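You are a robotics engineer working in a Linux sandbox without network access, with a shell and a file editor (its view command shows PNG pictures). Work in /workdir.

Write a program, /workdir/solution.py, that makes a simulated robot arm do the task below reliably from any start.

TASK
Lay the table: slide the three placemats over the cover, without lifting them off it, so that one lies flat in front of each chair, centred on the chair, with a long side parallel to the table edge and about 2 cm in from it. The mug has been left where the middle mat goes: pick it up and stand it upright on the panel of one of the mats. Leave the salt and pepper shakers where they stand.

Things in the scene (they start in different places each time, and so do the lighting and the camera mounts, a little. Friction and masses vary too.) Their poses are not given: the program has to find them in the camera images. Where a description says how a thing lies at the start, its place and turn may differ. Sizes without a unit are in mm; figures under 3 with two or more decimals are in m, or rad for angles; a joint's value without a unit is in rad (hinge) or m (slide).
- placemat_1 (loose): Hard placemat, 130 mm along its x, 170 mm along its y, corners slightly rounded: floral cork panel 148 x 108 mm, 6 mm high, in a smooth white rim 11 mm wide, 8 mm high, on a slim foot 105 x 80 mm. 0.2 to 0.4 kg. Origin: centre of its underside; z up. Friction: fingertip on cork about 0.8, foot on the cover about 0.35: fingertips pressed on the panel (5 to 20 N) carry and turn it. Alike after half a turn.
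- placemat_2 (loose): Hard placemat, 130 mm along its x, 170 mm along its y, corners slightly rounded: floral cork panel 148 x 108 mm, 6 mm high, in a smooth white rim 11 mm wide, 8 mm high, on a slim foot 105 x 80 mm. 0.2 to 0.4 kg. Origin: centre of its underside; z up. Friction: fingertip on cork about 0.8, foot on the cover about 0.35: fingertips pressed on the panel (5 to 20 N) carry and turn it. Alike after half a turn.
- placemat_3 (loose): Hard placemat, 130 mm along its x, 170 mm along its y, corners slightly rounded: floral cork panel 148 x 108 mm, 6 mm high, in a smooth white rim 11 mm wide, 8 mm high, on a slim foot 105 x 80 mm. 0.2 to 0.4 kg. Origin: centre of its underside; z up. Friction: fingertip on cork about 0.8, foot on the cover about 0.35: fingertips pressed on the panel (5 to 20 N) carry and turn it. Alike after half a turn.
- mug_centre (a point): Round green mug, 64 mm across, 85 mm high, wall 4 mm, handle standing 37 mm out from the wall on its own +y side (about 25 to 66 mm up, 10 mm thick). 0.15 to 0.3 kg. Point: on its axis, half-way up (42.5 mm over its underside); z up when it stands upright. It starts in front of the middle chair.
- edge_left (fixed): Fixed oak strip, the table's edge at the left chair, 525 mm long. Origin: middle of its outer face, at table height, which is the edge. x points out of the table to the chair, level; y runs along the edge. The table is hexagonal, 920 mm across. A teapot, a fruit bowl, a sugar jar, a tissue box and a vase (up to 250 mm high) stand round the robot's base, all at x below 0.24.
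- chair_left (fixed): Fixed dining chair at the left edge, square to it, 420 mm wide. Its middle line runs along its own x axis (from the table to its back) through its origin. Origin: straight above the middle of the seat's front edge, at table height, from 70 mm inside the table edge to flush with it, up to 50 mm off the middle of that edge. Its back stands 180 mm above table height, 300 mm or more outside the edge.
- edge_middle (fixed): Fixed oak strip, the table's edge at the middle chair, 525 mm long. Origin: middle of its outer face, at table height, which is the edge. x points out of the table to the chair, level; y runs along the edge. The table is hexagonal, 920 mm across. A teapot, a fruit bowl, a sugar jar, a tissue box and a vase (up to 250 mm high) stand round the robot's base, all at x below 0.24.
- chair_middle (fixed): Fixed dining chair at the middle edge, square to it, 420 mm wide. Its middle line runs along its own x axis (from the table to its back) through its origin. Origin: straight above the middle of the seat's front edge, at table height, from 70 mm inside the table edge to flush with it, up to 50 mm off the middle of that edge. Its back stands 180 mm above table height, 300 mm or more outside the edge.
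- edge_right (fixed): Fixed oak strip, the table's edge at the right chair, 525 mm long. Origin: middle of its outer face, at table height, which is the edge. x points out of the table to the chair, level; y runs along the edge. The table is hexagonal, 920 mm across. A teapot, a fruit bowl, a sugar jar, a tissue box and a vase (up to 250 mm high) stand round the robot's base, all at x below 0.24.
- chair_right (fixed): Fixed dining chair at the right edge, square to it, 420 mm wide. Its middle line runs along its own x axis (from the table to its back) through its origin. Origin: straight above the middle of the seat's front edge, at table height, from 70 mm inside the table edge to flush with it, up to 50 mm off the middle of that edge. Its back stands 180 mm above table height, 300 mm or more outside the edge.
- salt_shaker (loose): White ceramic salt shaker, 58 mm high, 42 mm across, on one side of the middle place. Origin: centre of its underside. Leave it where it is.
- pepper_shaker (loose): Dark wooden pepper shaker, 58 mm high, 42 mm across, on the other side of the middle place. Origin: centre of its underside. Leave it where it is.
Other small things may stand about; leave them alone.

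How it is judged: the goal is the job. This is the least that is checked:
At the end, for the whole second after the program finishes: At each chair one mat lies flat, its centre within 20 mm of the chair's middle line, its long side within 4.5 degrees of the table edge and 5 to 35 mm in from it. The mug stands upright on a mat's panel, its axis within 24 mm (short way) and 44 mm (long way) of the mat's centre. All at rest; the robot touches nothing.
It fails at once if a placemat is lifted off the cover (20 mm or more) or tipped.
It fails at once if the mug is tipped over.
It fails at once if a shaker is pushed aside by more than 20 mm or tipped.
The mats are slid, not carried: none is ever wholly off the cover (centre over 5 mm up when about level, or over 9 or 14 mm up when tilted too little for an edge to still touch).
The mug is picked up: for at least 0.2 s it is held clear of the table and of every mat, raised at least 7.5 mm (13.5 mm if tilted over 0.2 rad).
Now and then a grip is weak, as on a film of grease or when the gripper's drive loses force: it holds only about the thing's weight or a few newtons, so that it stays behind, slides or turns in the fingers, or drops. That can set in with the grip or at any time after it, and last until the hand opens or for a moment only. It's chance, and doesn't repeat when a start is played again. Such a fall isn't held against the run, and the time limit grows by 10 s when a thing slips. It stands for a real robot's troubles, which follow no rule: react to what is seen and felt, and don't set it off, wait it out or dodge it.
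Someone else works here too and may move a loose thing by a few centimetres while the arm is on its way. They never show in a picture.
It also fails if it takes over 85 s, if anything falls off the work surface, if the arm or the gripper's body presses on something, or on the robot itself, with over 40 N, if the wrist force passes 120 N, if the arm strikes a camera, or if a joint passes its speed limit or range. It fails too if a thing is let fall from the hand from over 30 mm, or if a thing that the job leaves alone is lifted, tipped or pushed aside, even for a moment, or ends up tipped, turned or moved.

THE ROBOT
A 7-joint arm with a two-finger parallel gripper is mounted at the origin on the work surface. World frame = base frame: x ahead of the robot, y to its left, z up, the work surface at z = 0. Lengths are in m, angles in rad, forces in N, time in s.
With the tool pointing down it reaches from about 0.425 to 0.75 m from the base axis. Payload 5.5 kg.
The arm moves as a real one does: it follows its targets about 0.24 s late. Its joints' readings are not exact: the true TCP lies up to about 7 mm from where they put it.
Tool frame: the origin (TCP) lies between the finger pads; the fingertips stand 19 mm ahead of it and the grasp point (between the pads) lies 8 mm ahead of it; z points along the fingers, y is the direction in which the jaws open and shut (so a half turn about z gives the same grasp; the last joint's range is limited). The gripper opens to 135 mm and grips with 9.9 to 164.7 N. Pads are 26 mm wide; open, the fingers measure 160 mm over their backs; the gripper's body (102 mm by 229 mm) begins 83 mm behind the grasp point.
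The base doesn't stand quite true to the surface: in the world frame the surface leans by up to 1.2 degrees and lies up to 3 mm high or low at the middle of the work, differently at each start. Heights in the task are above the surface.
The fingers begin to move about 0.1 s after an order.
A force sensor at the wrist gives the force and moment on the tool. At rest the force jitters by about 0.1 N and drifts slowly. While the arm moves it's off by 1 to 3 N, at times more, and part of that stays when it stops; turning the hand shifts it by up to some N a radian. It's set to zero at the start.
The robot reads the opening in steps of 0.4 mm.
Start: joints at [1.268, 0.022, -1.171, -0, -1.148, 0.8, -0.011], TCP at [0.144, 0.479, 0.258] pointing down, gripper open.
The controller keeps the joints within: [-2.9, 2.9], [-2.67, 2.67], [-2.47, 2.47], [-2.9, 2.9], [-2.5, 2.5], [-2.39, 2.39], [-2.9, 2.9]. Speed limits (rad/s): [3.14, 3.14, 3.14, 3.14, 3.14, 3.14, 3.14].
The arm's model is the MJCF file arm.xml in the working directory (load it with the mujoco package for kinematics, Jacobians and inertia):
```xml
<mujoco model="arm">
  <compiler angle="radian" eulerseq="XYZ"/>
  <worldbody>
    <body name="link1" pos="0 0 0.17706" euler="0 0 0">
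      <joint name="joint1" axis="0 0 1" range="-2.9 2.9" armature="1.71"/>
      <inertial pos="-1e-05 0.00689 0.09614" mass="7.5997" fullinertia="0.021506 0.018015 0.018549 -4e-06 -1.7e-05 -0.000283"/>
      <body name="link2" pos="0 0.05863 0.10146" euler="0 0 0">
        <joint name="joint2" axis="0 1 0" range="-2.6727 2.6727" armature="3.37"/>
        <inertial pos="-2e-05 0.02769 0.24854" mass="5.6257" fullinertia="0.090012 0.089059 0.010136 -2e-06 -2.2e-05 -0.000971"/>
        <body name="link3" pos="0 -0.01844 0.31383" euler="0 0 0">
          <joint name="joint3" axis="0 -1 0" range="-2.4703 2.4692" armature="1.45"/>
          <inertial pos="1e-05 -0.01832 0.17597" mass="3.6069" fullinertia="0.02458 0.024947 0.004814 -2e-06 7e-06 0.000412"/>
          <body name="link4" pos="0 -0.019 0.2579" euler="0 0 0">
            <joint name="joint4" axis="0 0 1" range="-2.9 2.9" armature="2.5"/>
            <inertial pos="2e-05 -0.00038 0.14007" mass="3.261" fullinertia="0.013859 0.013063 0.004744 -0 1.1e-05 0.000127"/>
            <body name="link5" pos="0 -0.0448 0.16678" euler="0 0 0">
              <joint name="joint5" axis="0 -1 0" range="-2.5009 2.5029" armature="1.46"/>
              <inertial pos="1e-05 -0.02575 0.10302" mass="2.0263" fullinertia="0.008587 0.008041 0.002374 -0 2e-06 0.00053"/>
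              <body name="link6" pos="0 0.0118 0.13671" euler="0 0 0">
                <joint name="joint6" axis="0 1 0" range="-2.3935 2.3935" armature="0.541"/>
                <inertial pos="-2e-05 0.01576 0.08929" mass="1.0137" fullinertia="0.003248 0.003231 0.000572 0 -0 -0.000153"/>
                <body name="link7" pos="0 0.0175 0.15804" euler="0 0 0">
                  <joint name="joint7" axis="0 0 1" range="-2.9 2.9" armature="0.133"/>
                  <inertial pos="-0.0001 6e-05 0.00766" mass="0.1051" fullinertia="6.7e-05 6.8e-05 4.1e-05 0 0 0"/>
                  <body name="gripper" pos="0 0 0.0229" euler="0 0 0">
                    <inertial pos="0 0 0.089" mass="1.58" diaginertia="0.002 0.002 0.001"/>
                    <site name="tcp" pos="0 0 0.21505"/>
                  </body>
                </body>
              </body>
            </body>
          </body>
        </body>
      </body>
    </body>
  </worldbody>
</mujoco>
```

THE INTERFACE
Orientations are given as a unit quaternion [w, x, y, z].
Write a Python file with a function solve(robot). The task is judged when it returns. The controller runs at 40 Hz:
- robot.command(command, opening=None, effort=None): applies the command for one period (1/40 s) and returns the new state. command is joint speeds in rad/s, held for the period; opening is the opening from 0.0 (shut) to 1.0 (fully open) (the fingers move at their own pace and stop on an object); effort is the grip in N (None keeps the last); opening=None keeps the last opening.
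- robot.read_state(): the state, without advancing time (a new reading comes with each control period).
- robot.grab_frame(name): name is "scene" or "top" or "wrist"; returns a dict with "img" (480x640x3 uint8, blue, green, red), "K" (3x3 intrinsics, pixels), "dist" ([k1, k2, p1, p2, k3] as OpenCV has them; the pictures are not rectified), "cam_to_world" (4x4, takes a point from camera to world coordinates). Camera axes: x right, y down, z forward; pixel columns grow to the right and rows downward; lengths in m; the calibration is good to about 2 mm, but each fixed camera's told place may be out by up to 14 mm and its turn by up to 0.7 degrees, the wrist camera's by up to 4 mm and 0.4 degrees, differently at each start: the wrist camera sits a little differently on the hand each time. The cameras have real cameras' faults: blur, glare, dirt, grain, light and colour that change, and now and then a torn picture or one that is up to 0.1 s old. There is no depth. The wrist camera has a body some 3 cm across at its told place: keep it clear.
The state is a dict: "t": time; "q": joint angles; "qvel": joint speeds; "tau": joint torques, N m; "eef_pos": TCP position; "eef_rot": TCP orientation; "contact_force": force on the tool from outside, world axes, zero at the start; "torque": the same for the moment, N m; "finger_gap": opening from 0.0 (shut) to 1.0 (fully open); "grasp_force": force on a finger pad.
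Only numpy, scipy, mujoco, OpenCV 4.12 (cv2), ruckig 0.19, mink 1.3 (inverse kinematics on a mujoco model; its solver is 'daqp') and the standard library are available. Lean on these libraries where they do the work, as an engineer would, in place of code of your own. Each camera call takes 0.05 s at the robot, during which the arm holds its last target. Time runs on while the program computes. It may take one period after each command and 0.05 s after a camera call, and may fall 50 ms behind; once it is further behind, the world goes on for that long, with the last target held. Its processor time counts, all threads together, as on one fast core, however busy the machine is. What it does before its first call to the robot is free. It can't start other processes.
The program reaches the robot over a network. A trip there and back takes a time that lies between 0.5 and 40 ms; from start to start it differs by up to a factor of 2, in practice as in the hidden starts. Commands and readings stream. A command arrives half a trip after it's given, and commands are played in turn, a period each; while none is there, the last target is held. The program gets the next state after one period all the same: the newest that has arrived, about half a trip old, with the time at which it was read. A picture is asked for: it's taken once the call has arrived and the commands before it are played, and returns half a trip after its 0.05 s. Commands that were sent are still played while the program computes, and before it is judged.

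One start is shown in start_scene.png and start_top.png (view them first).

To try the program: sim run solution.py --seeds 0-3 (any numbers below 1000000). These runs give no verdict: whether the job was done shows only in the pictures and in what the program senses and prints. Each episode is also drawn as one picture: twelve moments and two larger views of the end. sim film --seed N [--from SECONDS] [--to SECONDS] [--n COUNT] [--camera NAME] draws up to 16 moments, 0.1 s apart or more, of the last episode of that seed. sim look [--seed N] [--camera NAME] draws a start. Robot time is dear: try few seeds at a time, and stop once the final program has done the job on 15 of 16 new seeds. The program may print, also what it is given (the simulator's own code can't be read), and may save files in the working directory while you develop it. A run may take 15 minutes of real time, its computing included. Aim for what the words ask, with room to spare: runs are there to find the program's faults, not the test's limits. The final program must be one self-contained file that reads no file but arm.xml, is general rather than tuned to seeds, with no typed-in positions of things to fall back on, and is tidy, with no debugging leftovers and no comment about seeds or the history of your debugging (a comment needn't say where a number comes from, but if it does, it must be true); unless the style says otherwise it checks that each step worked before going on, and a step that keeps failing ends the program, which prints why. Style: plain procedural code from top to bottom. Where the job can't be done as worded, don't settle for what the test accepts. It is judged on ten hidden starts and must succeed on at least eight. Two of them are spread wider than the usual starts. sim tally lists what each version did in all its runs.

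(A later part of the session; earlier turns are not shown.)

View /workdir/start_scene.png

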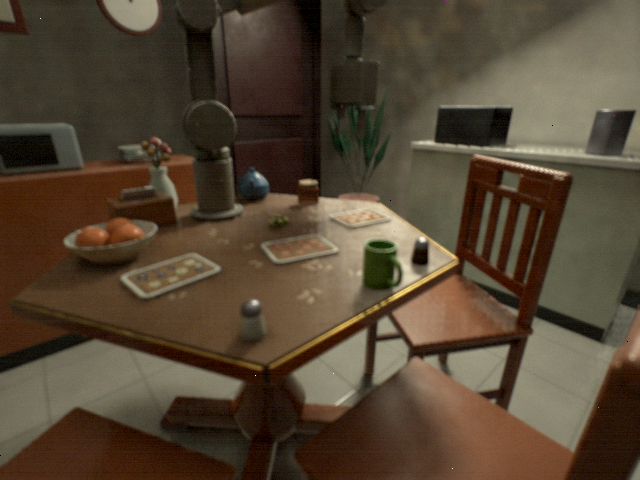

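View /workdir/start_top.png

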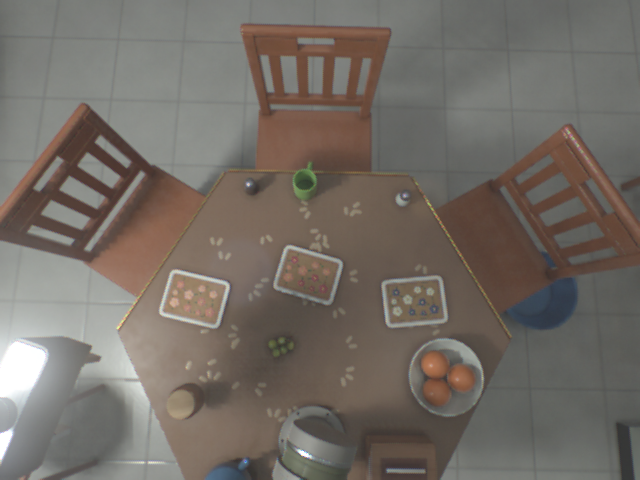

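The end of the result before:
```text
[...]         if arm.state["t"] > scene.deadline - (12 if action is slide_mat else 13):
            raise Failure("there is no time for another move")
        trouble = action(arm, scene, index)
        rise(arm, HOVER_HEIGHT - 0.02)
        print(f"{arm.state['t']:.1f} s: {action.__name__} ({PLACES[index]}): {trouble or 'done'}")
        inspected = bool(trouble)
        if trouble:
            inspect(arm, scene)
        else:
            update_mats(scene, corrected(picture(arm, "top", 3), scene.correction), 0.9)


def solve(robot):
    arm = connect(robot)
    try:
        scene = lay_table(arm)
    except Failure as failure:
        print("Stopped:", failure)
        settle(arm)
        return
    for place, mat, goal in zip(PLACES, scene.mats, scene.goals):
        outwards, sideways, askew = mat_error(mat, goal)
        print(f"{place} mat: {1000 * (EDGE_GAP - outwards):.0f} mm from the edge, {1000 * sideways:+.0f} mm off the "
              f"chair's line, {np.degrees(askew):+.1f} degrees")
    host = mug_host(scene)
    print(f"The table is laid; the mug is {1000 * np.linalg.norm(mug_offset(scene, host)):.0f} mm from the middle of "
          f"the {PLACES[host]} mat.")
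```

```bash
cd /workdir; python - <<'E'
s=open('dev/t8.py').read()
s=s.replace("exec(open('solution.py').read()","exec(open('solution.py').read().replace('    if score[best] < 0.11',\"    print('[%.2f %.2f]'%(score[best],agree.mean()),end='')\\n    if score[best] < 0.11\")").replace("print(round(np.degrees(m[2])),","print(None if m is None else round(np.degrees(m[2])),")
open('dev/t8.py','w').write(s)
E
python dev/t8.py
```

```text
[0.29 1.00](-13)155  [0.30 1.00](-4)5  [0.30 0.94](-6)155  [0.27 0.97](-2)-55  [0.27 0.91](-2)125  
[0.21 0.59]None  [0.26 1.00](-7)60  
[0.29 1.00](3)-95  [0.29 1.00](-3)-100  [0.29 1.00](3)-100  [0.25 0.97](1)-15  [0.22 0.88](-3)-20  [0.23 0.91](1)-20  [0.20 0.84](-0)-20  [0.23 0.91](1)-20  [0.29 0.97](-2)-15  
[0.26 0.91](3)-125  [0.22 0.84](1)120  
[0.32 1.00](8)105  [0.22 0.94](11)-175  
[0.33 1.00](25)150  [0.35 1.00](53)-85  [0.31 1.00](32)0  [0.31 1.00](26)-180  [0.32 1.00](22)-30  [0.31 0.94](49)115  [0.30 1.00](82)-95  [0.33 0.97](49)115  [0.32 1.00](53)-95  [0.33 1.00](51)-125  [0.30 1.00](35)140  [0.33 1.00](26)-50  [0.32 1.00](17)30  [0.34 1.00](81)80  [0.33 1.00](28)170  [0.34 1.00](15)170  [0.32 1.00](22)170  [0.34 1.00](69)95  [0.32 1.00](65)70  [0.31 1.00](31)-65  [0.33 1.00](49)120  [0.33 1.00](19)-20  [0.31 1.00](59)-125  [0.35 1.00](45)-35  [0.33 1.00](18)165  [0.31 1.00](39)-50  [0.31 1.00](42)20  [0.32 1.00](44)40  [0.35 1.00](60)115  [0.33 1.00](41)-135  [0.32 1.00](54)110  [0.31 1.00](80)70  [0.31 0.97](14)-20  [0.34 1.00](31)150  [0.32 1.00](59)105  [0.31 1.00](65)-95  [0.30 0.94](16)5  [0.20 1.00](101)-95  [0.32 1.00](43)50  [0.32 1.00](53)-145  [0.32 1.00](56)35  [0.32 1.00](19)45  [0.35 1.00](63)-145  [0.31 1.00](34)125  [0.30 0.97](79)-125
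```

```bash
cd /workdir; python - <<'E'
import sys; sys.path.insert(0,'dev'); from ed import Ed
e=Ed('solution.py'); rep=e.rep
rep("agree.mean() < 0.65:","agree.mean() < 0.45:")
rep('''        ridge = (profile[:, inner] - (profile[:, inner - band] + profile[:, inner + band]) / 2) * samples[1][1][:, inner]
''','''        seen = samples[1][1][:, inner]
        ridge = seen * (profile[:, inner] - (profile[:, inner - band] + profile[:, inner + band]) / 2)
''')
rep('''        things |= fill(scene.points, placed(MUG_RADIUS * CIRCLE, scene.mug)) | fill(scene.points, placed(HANDLE, scene.mug))
''','''        for shape in (MUG_RADIUS * CIRCLE, HANDLE):
            things |= fill(scene.points, placed(shape, scene.mug))
''')
rep('''    if abs(goal[2] - bearing(goal)) > 1.9:
''','''    if abs(goal[2] - bearing(goal)) > 1.9:  # turn the longer way round, to spare the last joint's range
''')
rep("outside, inside = (cv2","outside, within = (cv2"); rep("(outside - inside) * MAP","(outside - within) * MAP")
rep("def settle(arm, **grip):\n    for count in range(40):\n        step(arm, arm.pose, **grip)","def settle(arm):\n    for count in range(40):\n        step(arm, arm.pose)")
rep("FINGERTIP, FINGER_THICKNESS, FULL_OPENING = 0.019, 0.0125, 0.135","FINGERTIP, FINGER_WIDTH, FINGER_THICKNESS, FULL_OPENING = 0.019, 0.026, 0.0125, 0.135")
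e.s=e.s.replace("box([0.013, ","box([FINGER_WIDTH / 2, ")
rep("# The mug travels just clear of the mats, so round the clutter, and ends with its handle across the mat.","# The mug travels low, just clear of the mats, so it goes round the clutter. The hand ends square to the mat.")
rep('''    upwards = np.zeros(7)
    upwards[[1, 2, 4]] = np.linalg.lstsq(arm.ik.get_frame_jacobian("tcp", "site")[:, [1, 2, 4]], [0, 0, -1, 0, 0, 0])[0]
''','''    jacobian, upwards = arm.ik.get_frame_jacobian("tcp", "site"), np.zeros(7)
    upwards[[1, 2, 4]] = np.linalg.lstsq(jacobian[:, [1, 2, 4]], [0, 0, -1, 0, 0, 0])[0]
''')
e.save()
E
awk 'length>120' solution.py; sim run solution.py --seeds 2000-2007
```

```text
seed 2000: ran (54.75 s, 1.15 s of it while the program computed)
  peaks (forces smoothed over 0.04 s; joint_speed as a share of its limit): {'wrist_N': 31.54, 'joint_speed': 0.6}; upsets: ['placemat_1 was moved 18 mm at 15.3 s']
  printed:
    13.9 s: slide_mat (right): done
    27.6 s: slide_mat (left): done
    40.0 s: move_mug (left): done
    50.8 s: slide_mat (middle): done
    left mat: 21 mm from the edge, +7 mm off the chair's line, -0.0 degrees
    middle mat: 21 mm from the edge, -0 mm off the chair's line, +1.0 degrees
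    right mat: 21 mm from the edge, +1 mm off the chair's line, -0.4 degrees
    The table is laid; the mug is 4 mm from the middle of the left mat.
seed 2001: ran (57.54 s, 1.27 s of it while the program computed)
  peaks (forces smoothed over 0.04 s; joint_speed as a share of its limit): {'wrist_N': 32.65, 'joint_speed': 0.61}
  printed:
    14.2 s: slide_mat (left): done
    29.1 s: move_mug (left): done
    40.7 s: slide_mat (middle): done
    53.0 s: slide_mat (right): done
    left mat: 23 mm from the edge, -3 mm off the chair's line, +0.5 degrees
    middle mat: 21 mm from the edge, +2 mm off the chair's line, +0.3 degrees
    right mat: 17 mm from the edge, +4 mm off the chair's line, -0.3 degrees
    The table is laid; the mug is 8 mm from the middle of the left mat.
seed 2002: ran (53.23 s, 1.08 s of it while the program computed)
  peaks (forces smoothed over 0.04 s; joint_speed as a share of its limit): {'wrist_N': 31.28, 'joint_speed': 0.61}
  printed:
    13.0 s: slide_mat (right): done
    24.4 s: slide_mat (left): done
    39.2 s: move_mug (left): done
    49.2 s: slide_mat (middle): done
    left mat: 20 mm from the edge, +0 mm off the chair's line, +0.5 degrees
    middle mat: 20 mm from the edge, +1 mm off the chair's line, +0.1 degrees
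    right mat: 19 mm from the edge, -2 mm off the chair's line, -0.0 degrees
    The table is laid; the mug is 5 mm from the middle of the left mat.
seed 2003: ran (49.3 s, 1.11 s of it while the program computed)
  peaks (forces smoothed over 0.04 s; joint_speed as a share of its limit): {'wrist_N': 30.67, 'joint_speed': 0.52}
  printed:
    11.5 s: slide_mat (right): done
    22.9 s: slide_mat (left): done
    35.5 s: move_mug (left): done
    45.4 s: slide_mat (middle): done
    left mat: 22 mm from the edge, -4 mm off the chair's line, +0.2 degrees
    middle mat: 25 mm from the edge, +1 mm off the chair's line, +0.6 degrees
    right mat: 22 mm from the edge, +1 mm off the chair's line, +0.3 degrees
    The table is laid; the mug is 5 mm from the middle of the left mat.
seed 2004: ran (54.4 s, 1.15 s of it while the program computed)
  peaks (forces smoothed over 0.04 s; joint_speed as a share of its limit): {'wrist_N': 27.08, 'joint_speed': 0.65}; upsets: ['placemat_1 was moved 35 mm at 1.2 s']
  printed:
    12.8 s: slide_mat (right): done
    24.9 s: slide_mat (left): done
    37.4 s: move_mug (right): done
    50.4 s: slide_mat (middle): done
    left mat: 20 mm from the edge, -3 mm off the chair's line, +0.3 degrees
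    middle mat: 18 mm from the edge, +1 mm off the chair's line, -0.6 degrees
    right mat: 19 mm from the edge, -1 mm off the chair's line, +0.1 degrees
    The table is laid; the mug is 6 mm from the middle of the right mat.
seed 2005: ran (51.25 s, 1.06 s of it while the program computed)
  peaks (forces smoothed over 0.04 s; joint_speed as a share of its limit): {'wrist_N': 31.71, 'joint_speed': 0.62}; upsets: ['placemat_1 was moved 27 mm at 5.9 s']
  printed:
    14.1 s: slide_mat (right): done
    25.2 s: slide_mat (left): done
    35.1 s: slide_mat (middle): done
    47.2 s: move_mug (middle): done
    left mat: 16 mm from the edge, -2 mm off the chair's line, +0.0 degrees
    middle mat: 23 mm from the edge, +1 mm off the chair's line, +0.3 degrees
    right mat: 24 mm from the edge, -0 mm off the chair's line, -0.2 degrees
    The table is laid; the mug is 4 mm from the middle of the middle mat.
seed 2006: ran (58.21 s, 1.29 s of it while the program computed)
  peaks (forces smoothed over 0.04 s; joint_speed as a share of its limit): {'wrist_N': 31.14, 'joint_speed': 0.61}; upsets: ['placemat_1 was moved 24 mm at 14.6 s']
  printed:
    13.0 s: slide_mat (right): done
    24.8 s: slide_mat (left): done
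    36.6 s: move_mug (left): done
    47.4 s: slide_mat (middle): done
    54.8 s: slide_mat (left): done
    left mat: 23 mm from the edge, +1 mm off the chair's line, +0.5 degrees
    middle mat: 19 mm from the edge, +1 mm off the chair's line, +0.1 degrees
    right mat: 20 mm from the edge, +1 mm off the chair's line, +0.3 degrees
    The table is laid; the mug is 3 mm from the middle of the left mat.
seed 2007: ran (52.76 s, 1.14 s of it while the program computed)
  peaks (forces smoothed over 0.04 s; joint_speed as a share of its limit): {'wrist_N': 32.09, 'joint_speed': 0.63}; upsets: ['placemat_1 was moved 34 mm at 15.8 s']
  printed:
    14.1 s: slide_mat (right): done
    24.7 s: slide_mat (left): done
    37.9 s: move_mug (left): done
    48.7 s: slide_mat (middle): done
    left mat: 20 mm from the edge, +2 mm off the chair's line, +0.1 degrees
    middle mat: 20 mm from the edge, +1 mm off the chair's line, -0.1 degrees
    right mat: 26 mm from the edge, +2 mm off the chair's line, -0.4 degrees
    The table is laid; the mug is 4 mm from the middle of the left mat.
seed 2000 drawn, picture: /workdir/pics/film_66_2000.png
seed 2001 drawn, picture: /workdir/pics/film_66_2001.png
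seed 2002 drawn, picture: /workdir/pics/film_66_2002.png
seed 2003 drawn, picture: /workdir/pics/film_66_2003.png
seed 2004 drawn, picture: /workdir/pics/film_66_2004.png
seed 2005 drawn, picture: /workdir/pics/film_66_2005.png
seed 2006 drawn, picture: /workdir/pics/film_66_2006.png
seed 2007 drawn, picture: /workdir/pics/film_66_2007.png
8 run
```

```bash
cd /workdir; sim run solution.py --seeds 2008-2015; cat > dev/ends.py <<'E'
import cv2,glob,numpy as np,sys
I=[]
for s in range(int(sys.argv[1]),int(sys.argv[2])+1):
    im=cv2.imread(sorted(glob.glob(f'pics/film_*_{s}.png'))[-1])[675:1075,630:1170].copy(); cv2.putText(im,str(s),(5,390),0,.7,(0,0,255),2); I.append(im)
cv2.imwrite('dev/m.png',np.vstack([np.hstack(I[i:i+4]) for i in range(0,len(I),4)]))
E
python dev/ends.py 2000 2015
```

View /workdir/dev/m.png

```text
seed 2008: ran (52.35 s, 1.17 s of it while the program computed)
  peaks (forces smoothed over 0.04 s; joint_speed as a share of its limit): {'wrist_N': 26.87, 'joint_speed': 0.61}
  printed:
    13.3 s: slide_mat (right): done
    24.5 s: slide_mat (left): done
    37.5 s: move_mug (right): done
    48.4 s: slide_mat (middle): done
    left mat: 20 mm from the edge, -2 mm off the chair's line, +0.4 degrees
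    middle mat: 21 mm from the edge, +1 mm off the chair's line, +0.0 degrees
    right mat: 22 mm from the edge, +2 mm off the chair's line, -0.5 degrees
    The table is laid; the mug is 3 mm from the middle of the right mat.
seed 2009: ran (53.63 s, 1.23 s of it while the program computed)
  peaks (forces smoothed over 0.04 s; joint_speed as a share of its limit): {'wrist_N': 30.47, 'joint_speed': 0.52}; upsets: ['placemat_1 was moved 31 mm at 14.9 s']
  printed:
    13.4 s: slide_mat (right): done
    26.3 s: slide_mat (left): done
    38.4 s: move_mug (left): done
    49.6 s: slide_mat (middle): done
    left mat: 15 mm from the edge, -2 mm off the chair's line, -0.2 degrees
    middle mat: 20 mm from the edge, +2 mm off the chair's line, +0.1 degrees
    right mat: 21 mm from the edge, +3 mm off the chair's line, -0.4 degrees
    The table is laid; the mug is 4 mm from the middle of the left mat.
seed 2010: ran (49.93 s, 1.18 s of it while the program computed)
  peaks (forces smoothed over 0.04 s; joint_speed as a share of its limit): {'wrist_N': 30.3, 'joint_speed': 0.63}
  printed:
    12.0 s: slide_mat (right): done
    24.2 s: slide_mat (left): done
    37.1 s: move_mug (left): done
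    46.0 s: slide_mat (middle): done
    left mat: 18 mm from the edge, -2 mm off the chair's line, -0.4 degrees
    middle mat: 24 mm from the edge, +1 mm off the chair's line, +0.3 degrees
    right mat: 21 mm from the edge, -1 mm off the chair's line, +1.1 degrees
    The table is laid; the mug is 3 mm from the middle of the left mat.
seed 2011: ran (52.02 s, 1.08 s of it while the program computed)
  peaks (forces smoothed over 0.04 s; joint_speed as a share of its limit): {'wrist_N': 30.82, 'joint_speed': 0.63}; upsets: ['placemat_1 was moved 30 mm at 15.0 s']
  printed:
    13.7 s: slide_mat (right): done
    25.2 s: slide_mat (left): done
    37.3 s: move_mug (right): done
    48.0 s: slide_mat (middle): done
    left mat: 18 mm from the edge, +1 mm off the chair's line, -0.0 degrees
    middle mat: 22 mm from the edge, -0 mm off the chair's line, -0.3 degrees
    right mat: 23 mm from the edge, -3 mm off the chair's line, -0.2 degrees
    The table is laid; the mug is 4 mm from the middle of the right mat.
seed 2012: ran (52.24 s, 1.14 s of it while the program computed)
  peaks (forces smoothed over 0.04 s; joint_speed as a share of its limit): {'wrist_N': 30.82, 'joint_speed': 0.54}
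  printed:
    13.6 s: slide_mat (right): done
    25.8 s: slide_mat (left): done
    38.0 s: move_mug (left): done
    48.4 s: slide_mat (middle): done
    left mat: 19 mm from the edge, -3 mm off the chair's line, +0.5 degrees
    middle mat: 23 mm from the edge, +2 mm off the chair's line, +0.8 degrees
    right mat: 21 mm from the edge, +3 mm off the chair's line, -0.1 degrees
    The table is laid; the mug is 4 mm from the middle of the left mat.
seed 2013: ran (53.31 s, 1.18 s of it while the program computed)
  peaks (forces smoothed over 0.04 s; joint_speed as a share of its limit): {'wrist_N': 30.65, 'joint_speed': 0.63}; upsets: ['placemat_1 was moved 24 mm at 3.6 s']
  printed:
    15.2 s: slide_mat (right): done
    25.7 s: slide_mat (left): done
    38.4 s: move_mug (right): done
    49.4 s: slide_mat (middle): done
    left mat: 21 mm from the edge, +6 mm off the chair's line, -0.1 degrees
    middle mat: 22 mm from the edge, +6 mm off the chair's line, +0.1 degrees
    right mat: 17 mm from the edge, -5 mm off the chair's line, -0.4 degrees
    The table is laid; the mug is 7 mm from the middle of the right mat.
seed 2014: ran (55.79 s, 1.14 s of it while the program computed)
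  peaks (forces smoothed over 0.04 s; joint_speed as a share of its limit): {'wrist_N': 32.29, 'joint_speed': 0.61}; upsets: ['placemat_1 was moved 28 mm at 3.6 s']
  printed:
    15.1 s: slide_mat (right): done
    25.4 s: slide_mat (left): done
    39.4 s: move_mug (left): done
    51.9 s: slide_mat (middle): done
    left mat: 18 mm from the edge, +2 mm off the chair's line, -0.2 degrees
    middle mat: 23 mm from the edge, +3 mm off the chair's line, -0.2 degrees
    right mat: 25 mm from the edge, -1 mm off the chair's line, -0.6 degrees
    The table is laid; the mug is 2 mm from the middle of the left mat.
seed 2015: ran (59.91 s, 1.12 s of it while the program computed)
  peaks (forces smoothed over 0.04 s; joint_speed as a share of its limit): {'wrist_N': 32.34, 'joint_speed': 0.66}; upsets: ['placemat_1 was moved 31 mm at 16.2 s']
  printed:
    14.6 s: slide_mat (right): done
    29.0 s: slide_mat (left): done
    42.8 s: move_mug (right): done
    55.8 s: slide_mat (middle): done
    left mat: 27 mm from the edge, -2 mm off the chair's line, +0.1 degrees
    middle mat: 21 mm from the edge, -2 mm off the chair's line, +0.4 degrees
    right mat: 17 mm from the edge, +1 mm off the chair's line, -0.2 degrees
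    The table is laid; the mug is 2 mm from the middle of the right mat.
seed 2008 drawn, picture: /workdir/pics/film_74_2008.png
seed 2009 drawn, picture: /workdir/pics/film_74_2009.png
seed 2010 drawn, picture: /workdir/pics/film_74_2010.png
seed 2011 drawn, picture: /workdir/pics/film_74_2011.png
seed 2012 drawn, picture: /workdir/pics/film_74_2012.png
seed 2013 drawn, picture: /workdir/pics/film_74_2013.png
seed 2014 drawn, picture: /workdir/pics/film_74_2014.png
seed 2015 drawn, picture: /workdir/pics/film_74_2015.png
8 run
```

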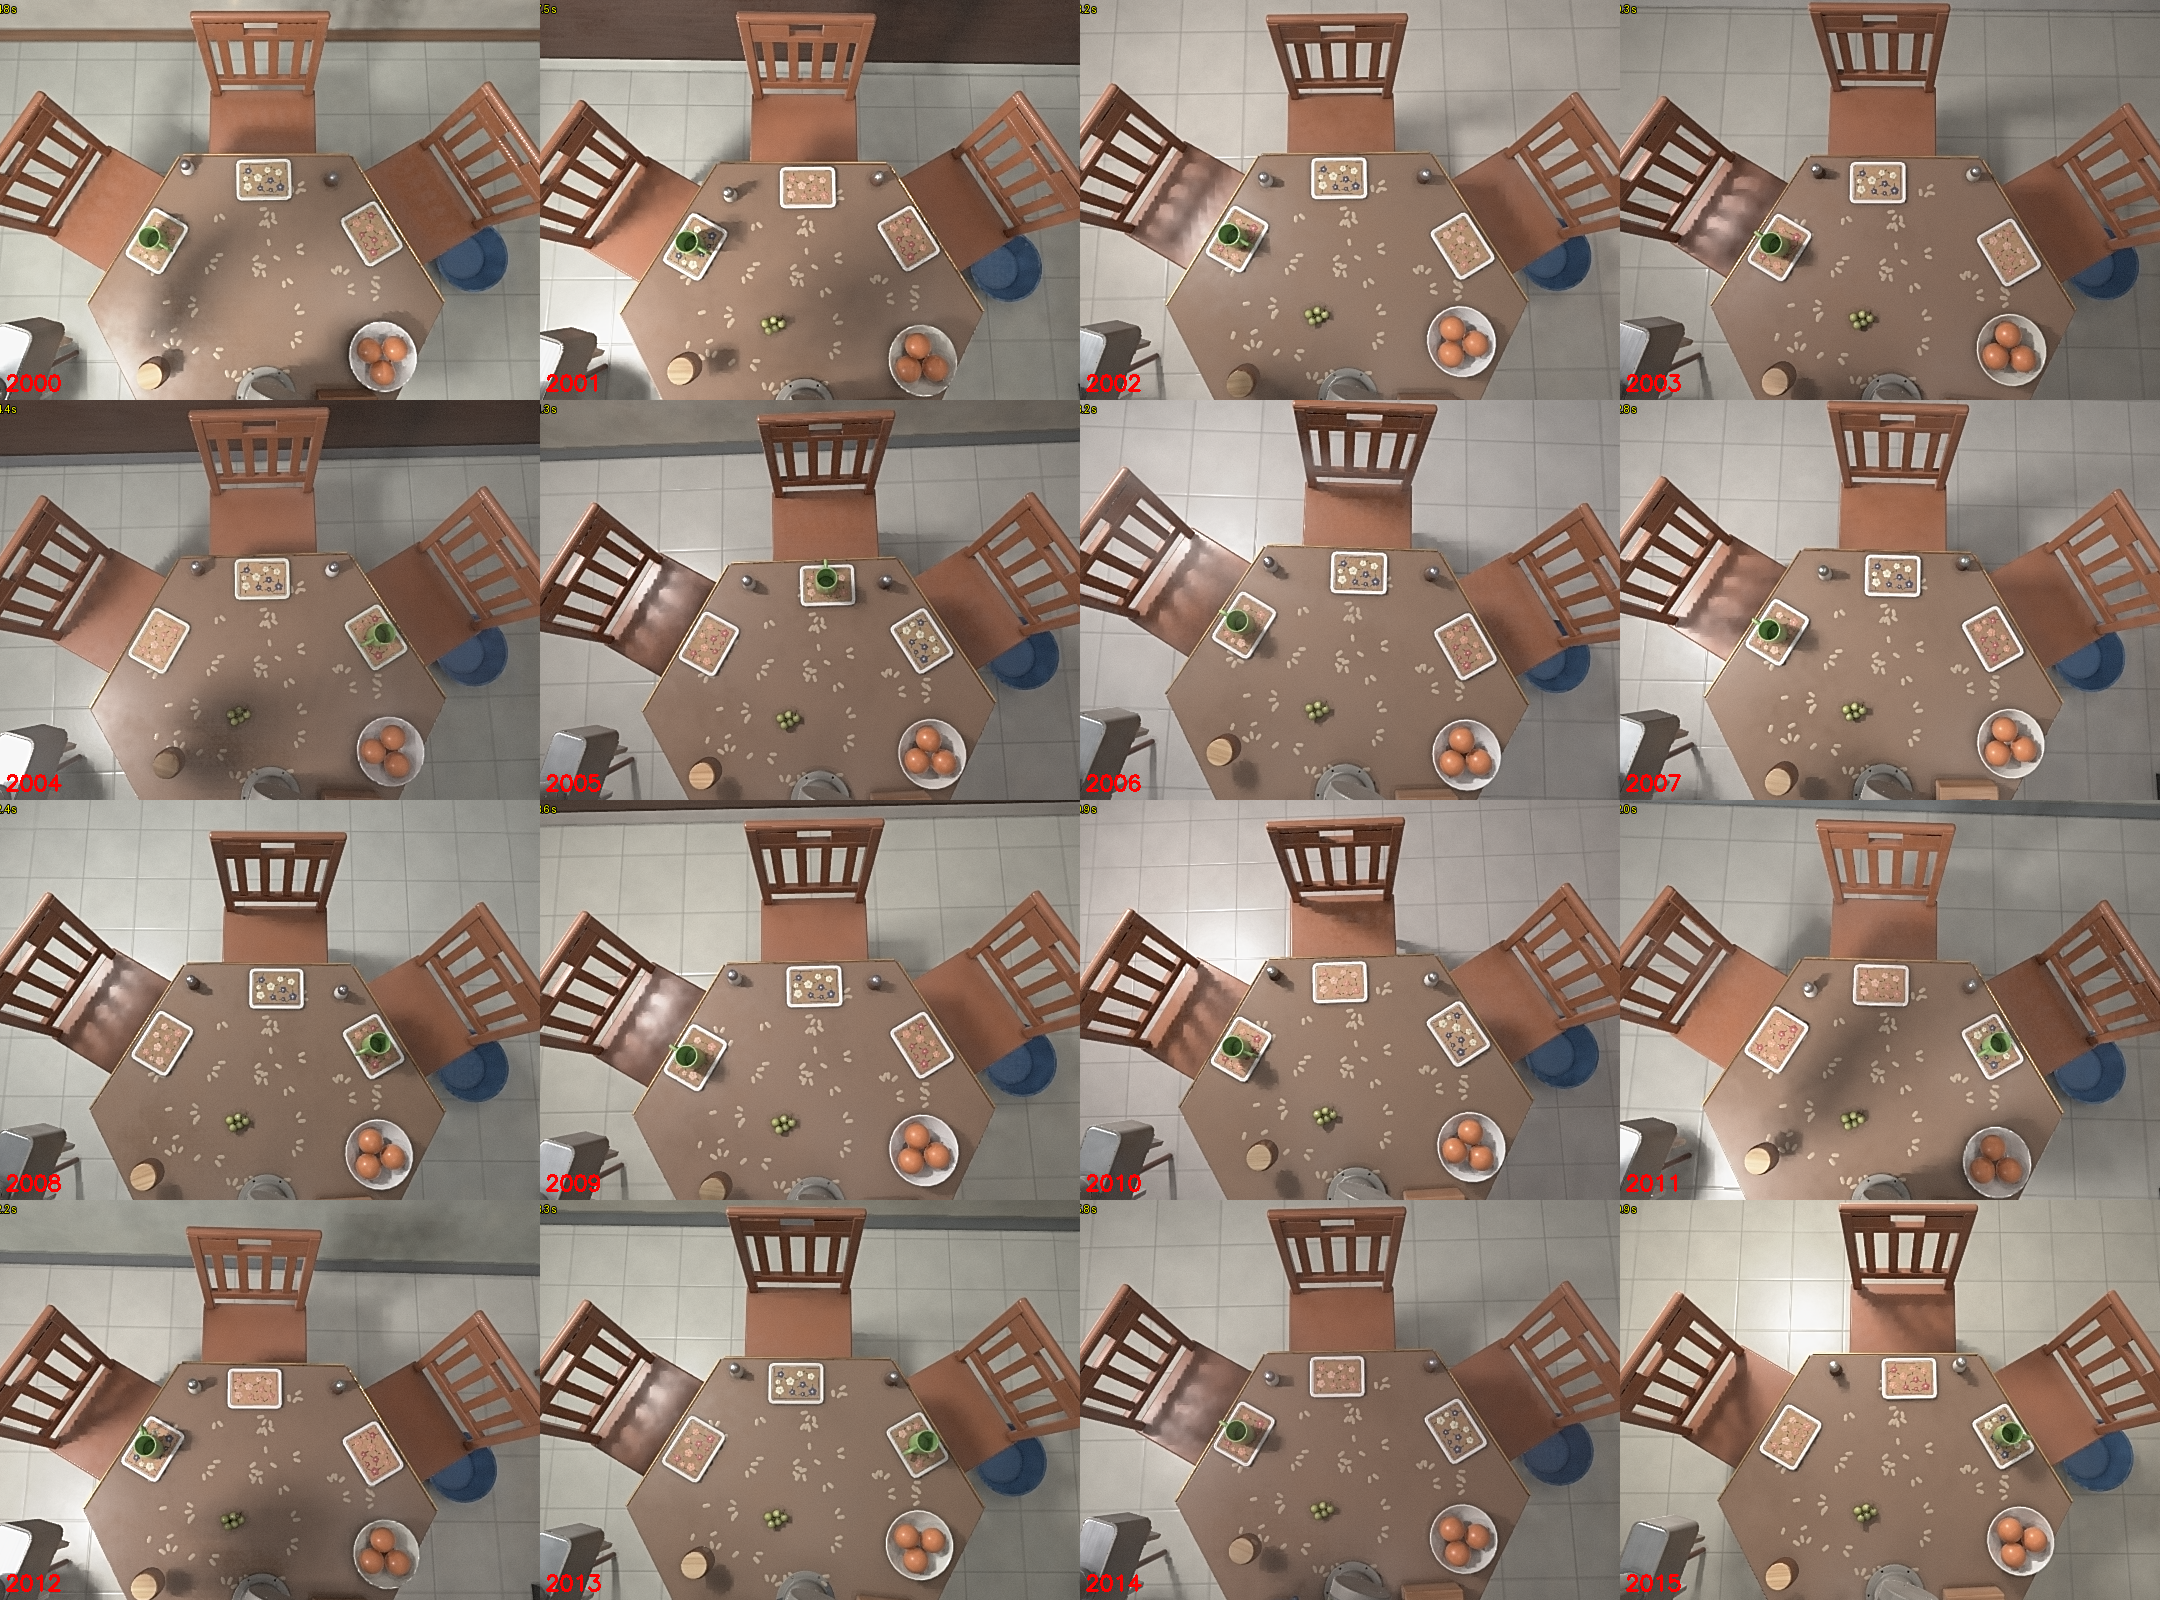

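```bash
cd /workdir; for s in $(seq 2000 2015); do sim film --seed $s --from 0 --to 90 --n 2 --camera top; done | awk '{print $2}' > dev/l.txt; python - <<'E'
import cv2,numpy as np
I=[]
for f in open('dev/l.txt').read().split():
    im=cv2.imread(f); h,w=im.shape[:2]; a,b=im[:,:w//2],im[:,w//2:]
    d=cv2.absdiff(cv2.GaussianBlur(a,(0,0),1),cv2.GaussianBlur(b,(0,0),1)).max(-1)
    o=(a*.7).astype(np.uint8); o[d>22]=(0,0,255); I.append(o[int(h*.27):,int(w*.07):int(w*.43)])
print(h,w); cv2.imwrite('dev/m.png',np.vstack([np.hstack(I[i:i+4]) for i in range(0,16,4)]))
E
sim tally | tail -30
```

View /workdir/dev/m.png

```text
450 1200
version 1, dev/cap.py: 16 runs, on seeds 0-15; peak wrist force 0 N, highest fall 0 mm, largest shift of a thing to be left alone 0 mm
version 2, dev/x.py: 1 runs, on seeds 1; peak wrist force 41 N, highest fall 0 mm, largest shift of a thing to be left alone 0 mm
version 3, dev/x.py: 1 runs, on seeds 3; peak wrist force 46 N, highest fall 0 mm, largest shift of a thing to be left alone 0 mm
version 4, dev/x.py: 1 runs, on seeds 3; peak wrist force 52 N, highest fall 0 mm, largest shift of a thing to be left alone 0 mm
version 5, dev/x.py: 1 runs, on seeds 0; peak wrist force 38 N, highest fall 0 mm, largest shift of a thing to be left alone 0 mm
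version 6, dev/x.py: 1 runs, on seeds 0; peak wrist force 30 N, highest fall 0 mm, largest shift of a thing to be left alone 0 mm
version 7, dev/x.py: 3 runs, on seeds 4,7,10; peak wrist force 32 N, highest fall 0 mm, largest shift of a thing to be left alone 0 mm
version 8, dev/x.py: 30 runs, on seeds 100-129; peak wrist force 3 N, highest fall 0 mm, largest shift of a thing to be left alone 0 mm
version 9, dev/x.py: 3 runs, on seeds 107,119-120; peak wrist force 34 N, highest fall 0 mm, largest shift of a thing to be left alone 0 mm
version 10, dev/x.py: 1 runs, on seeds 123; peak wrist force 34 N, highest fall 9 mm, largest shift of a thing to be left alone 0 mm
version 11, solution.py as it stands: 16 runs, on seeds 2000-2015; peak wrist force 33 N, highest fall 0 mm, largest shift of a thing to be left alone 0 mm
```

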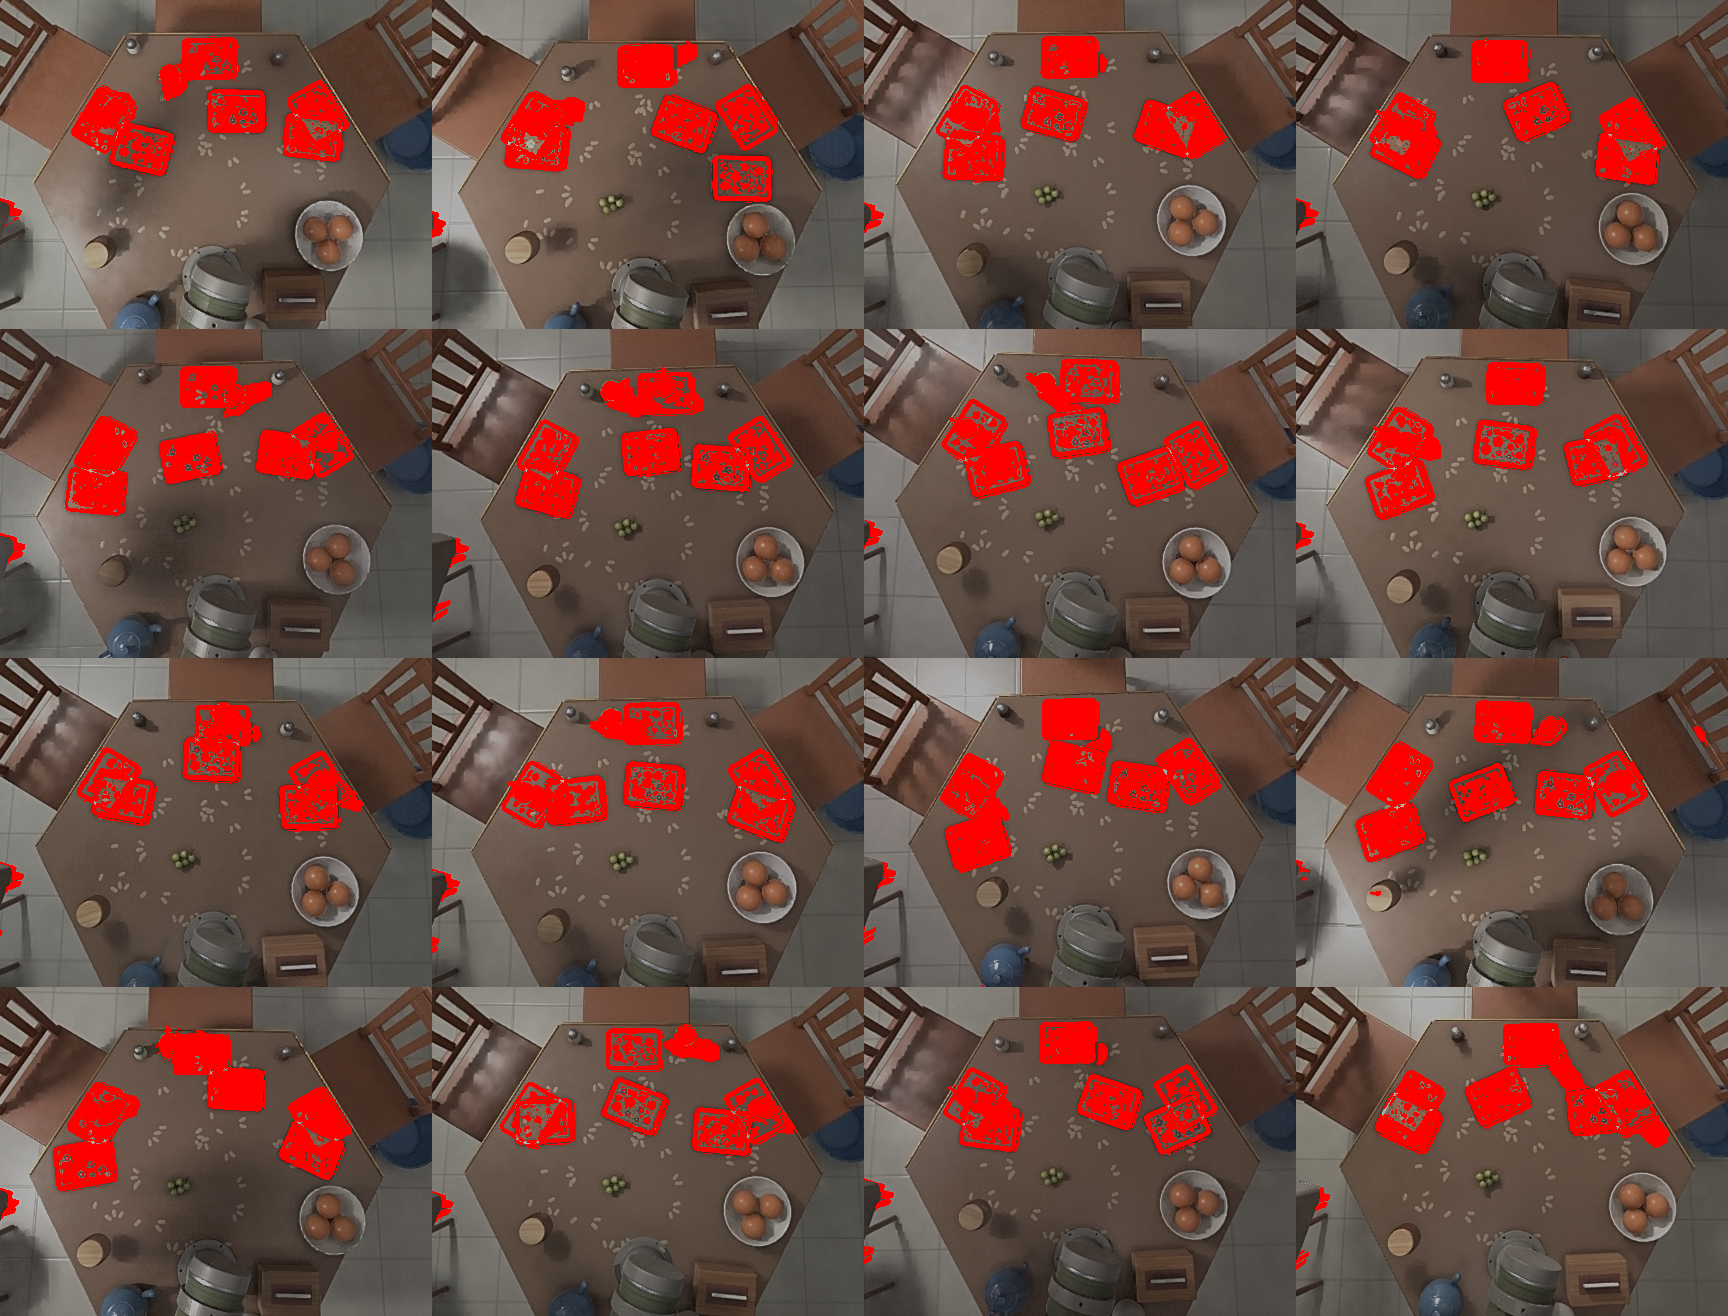

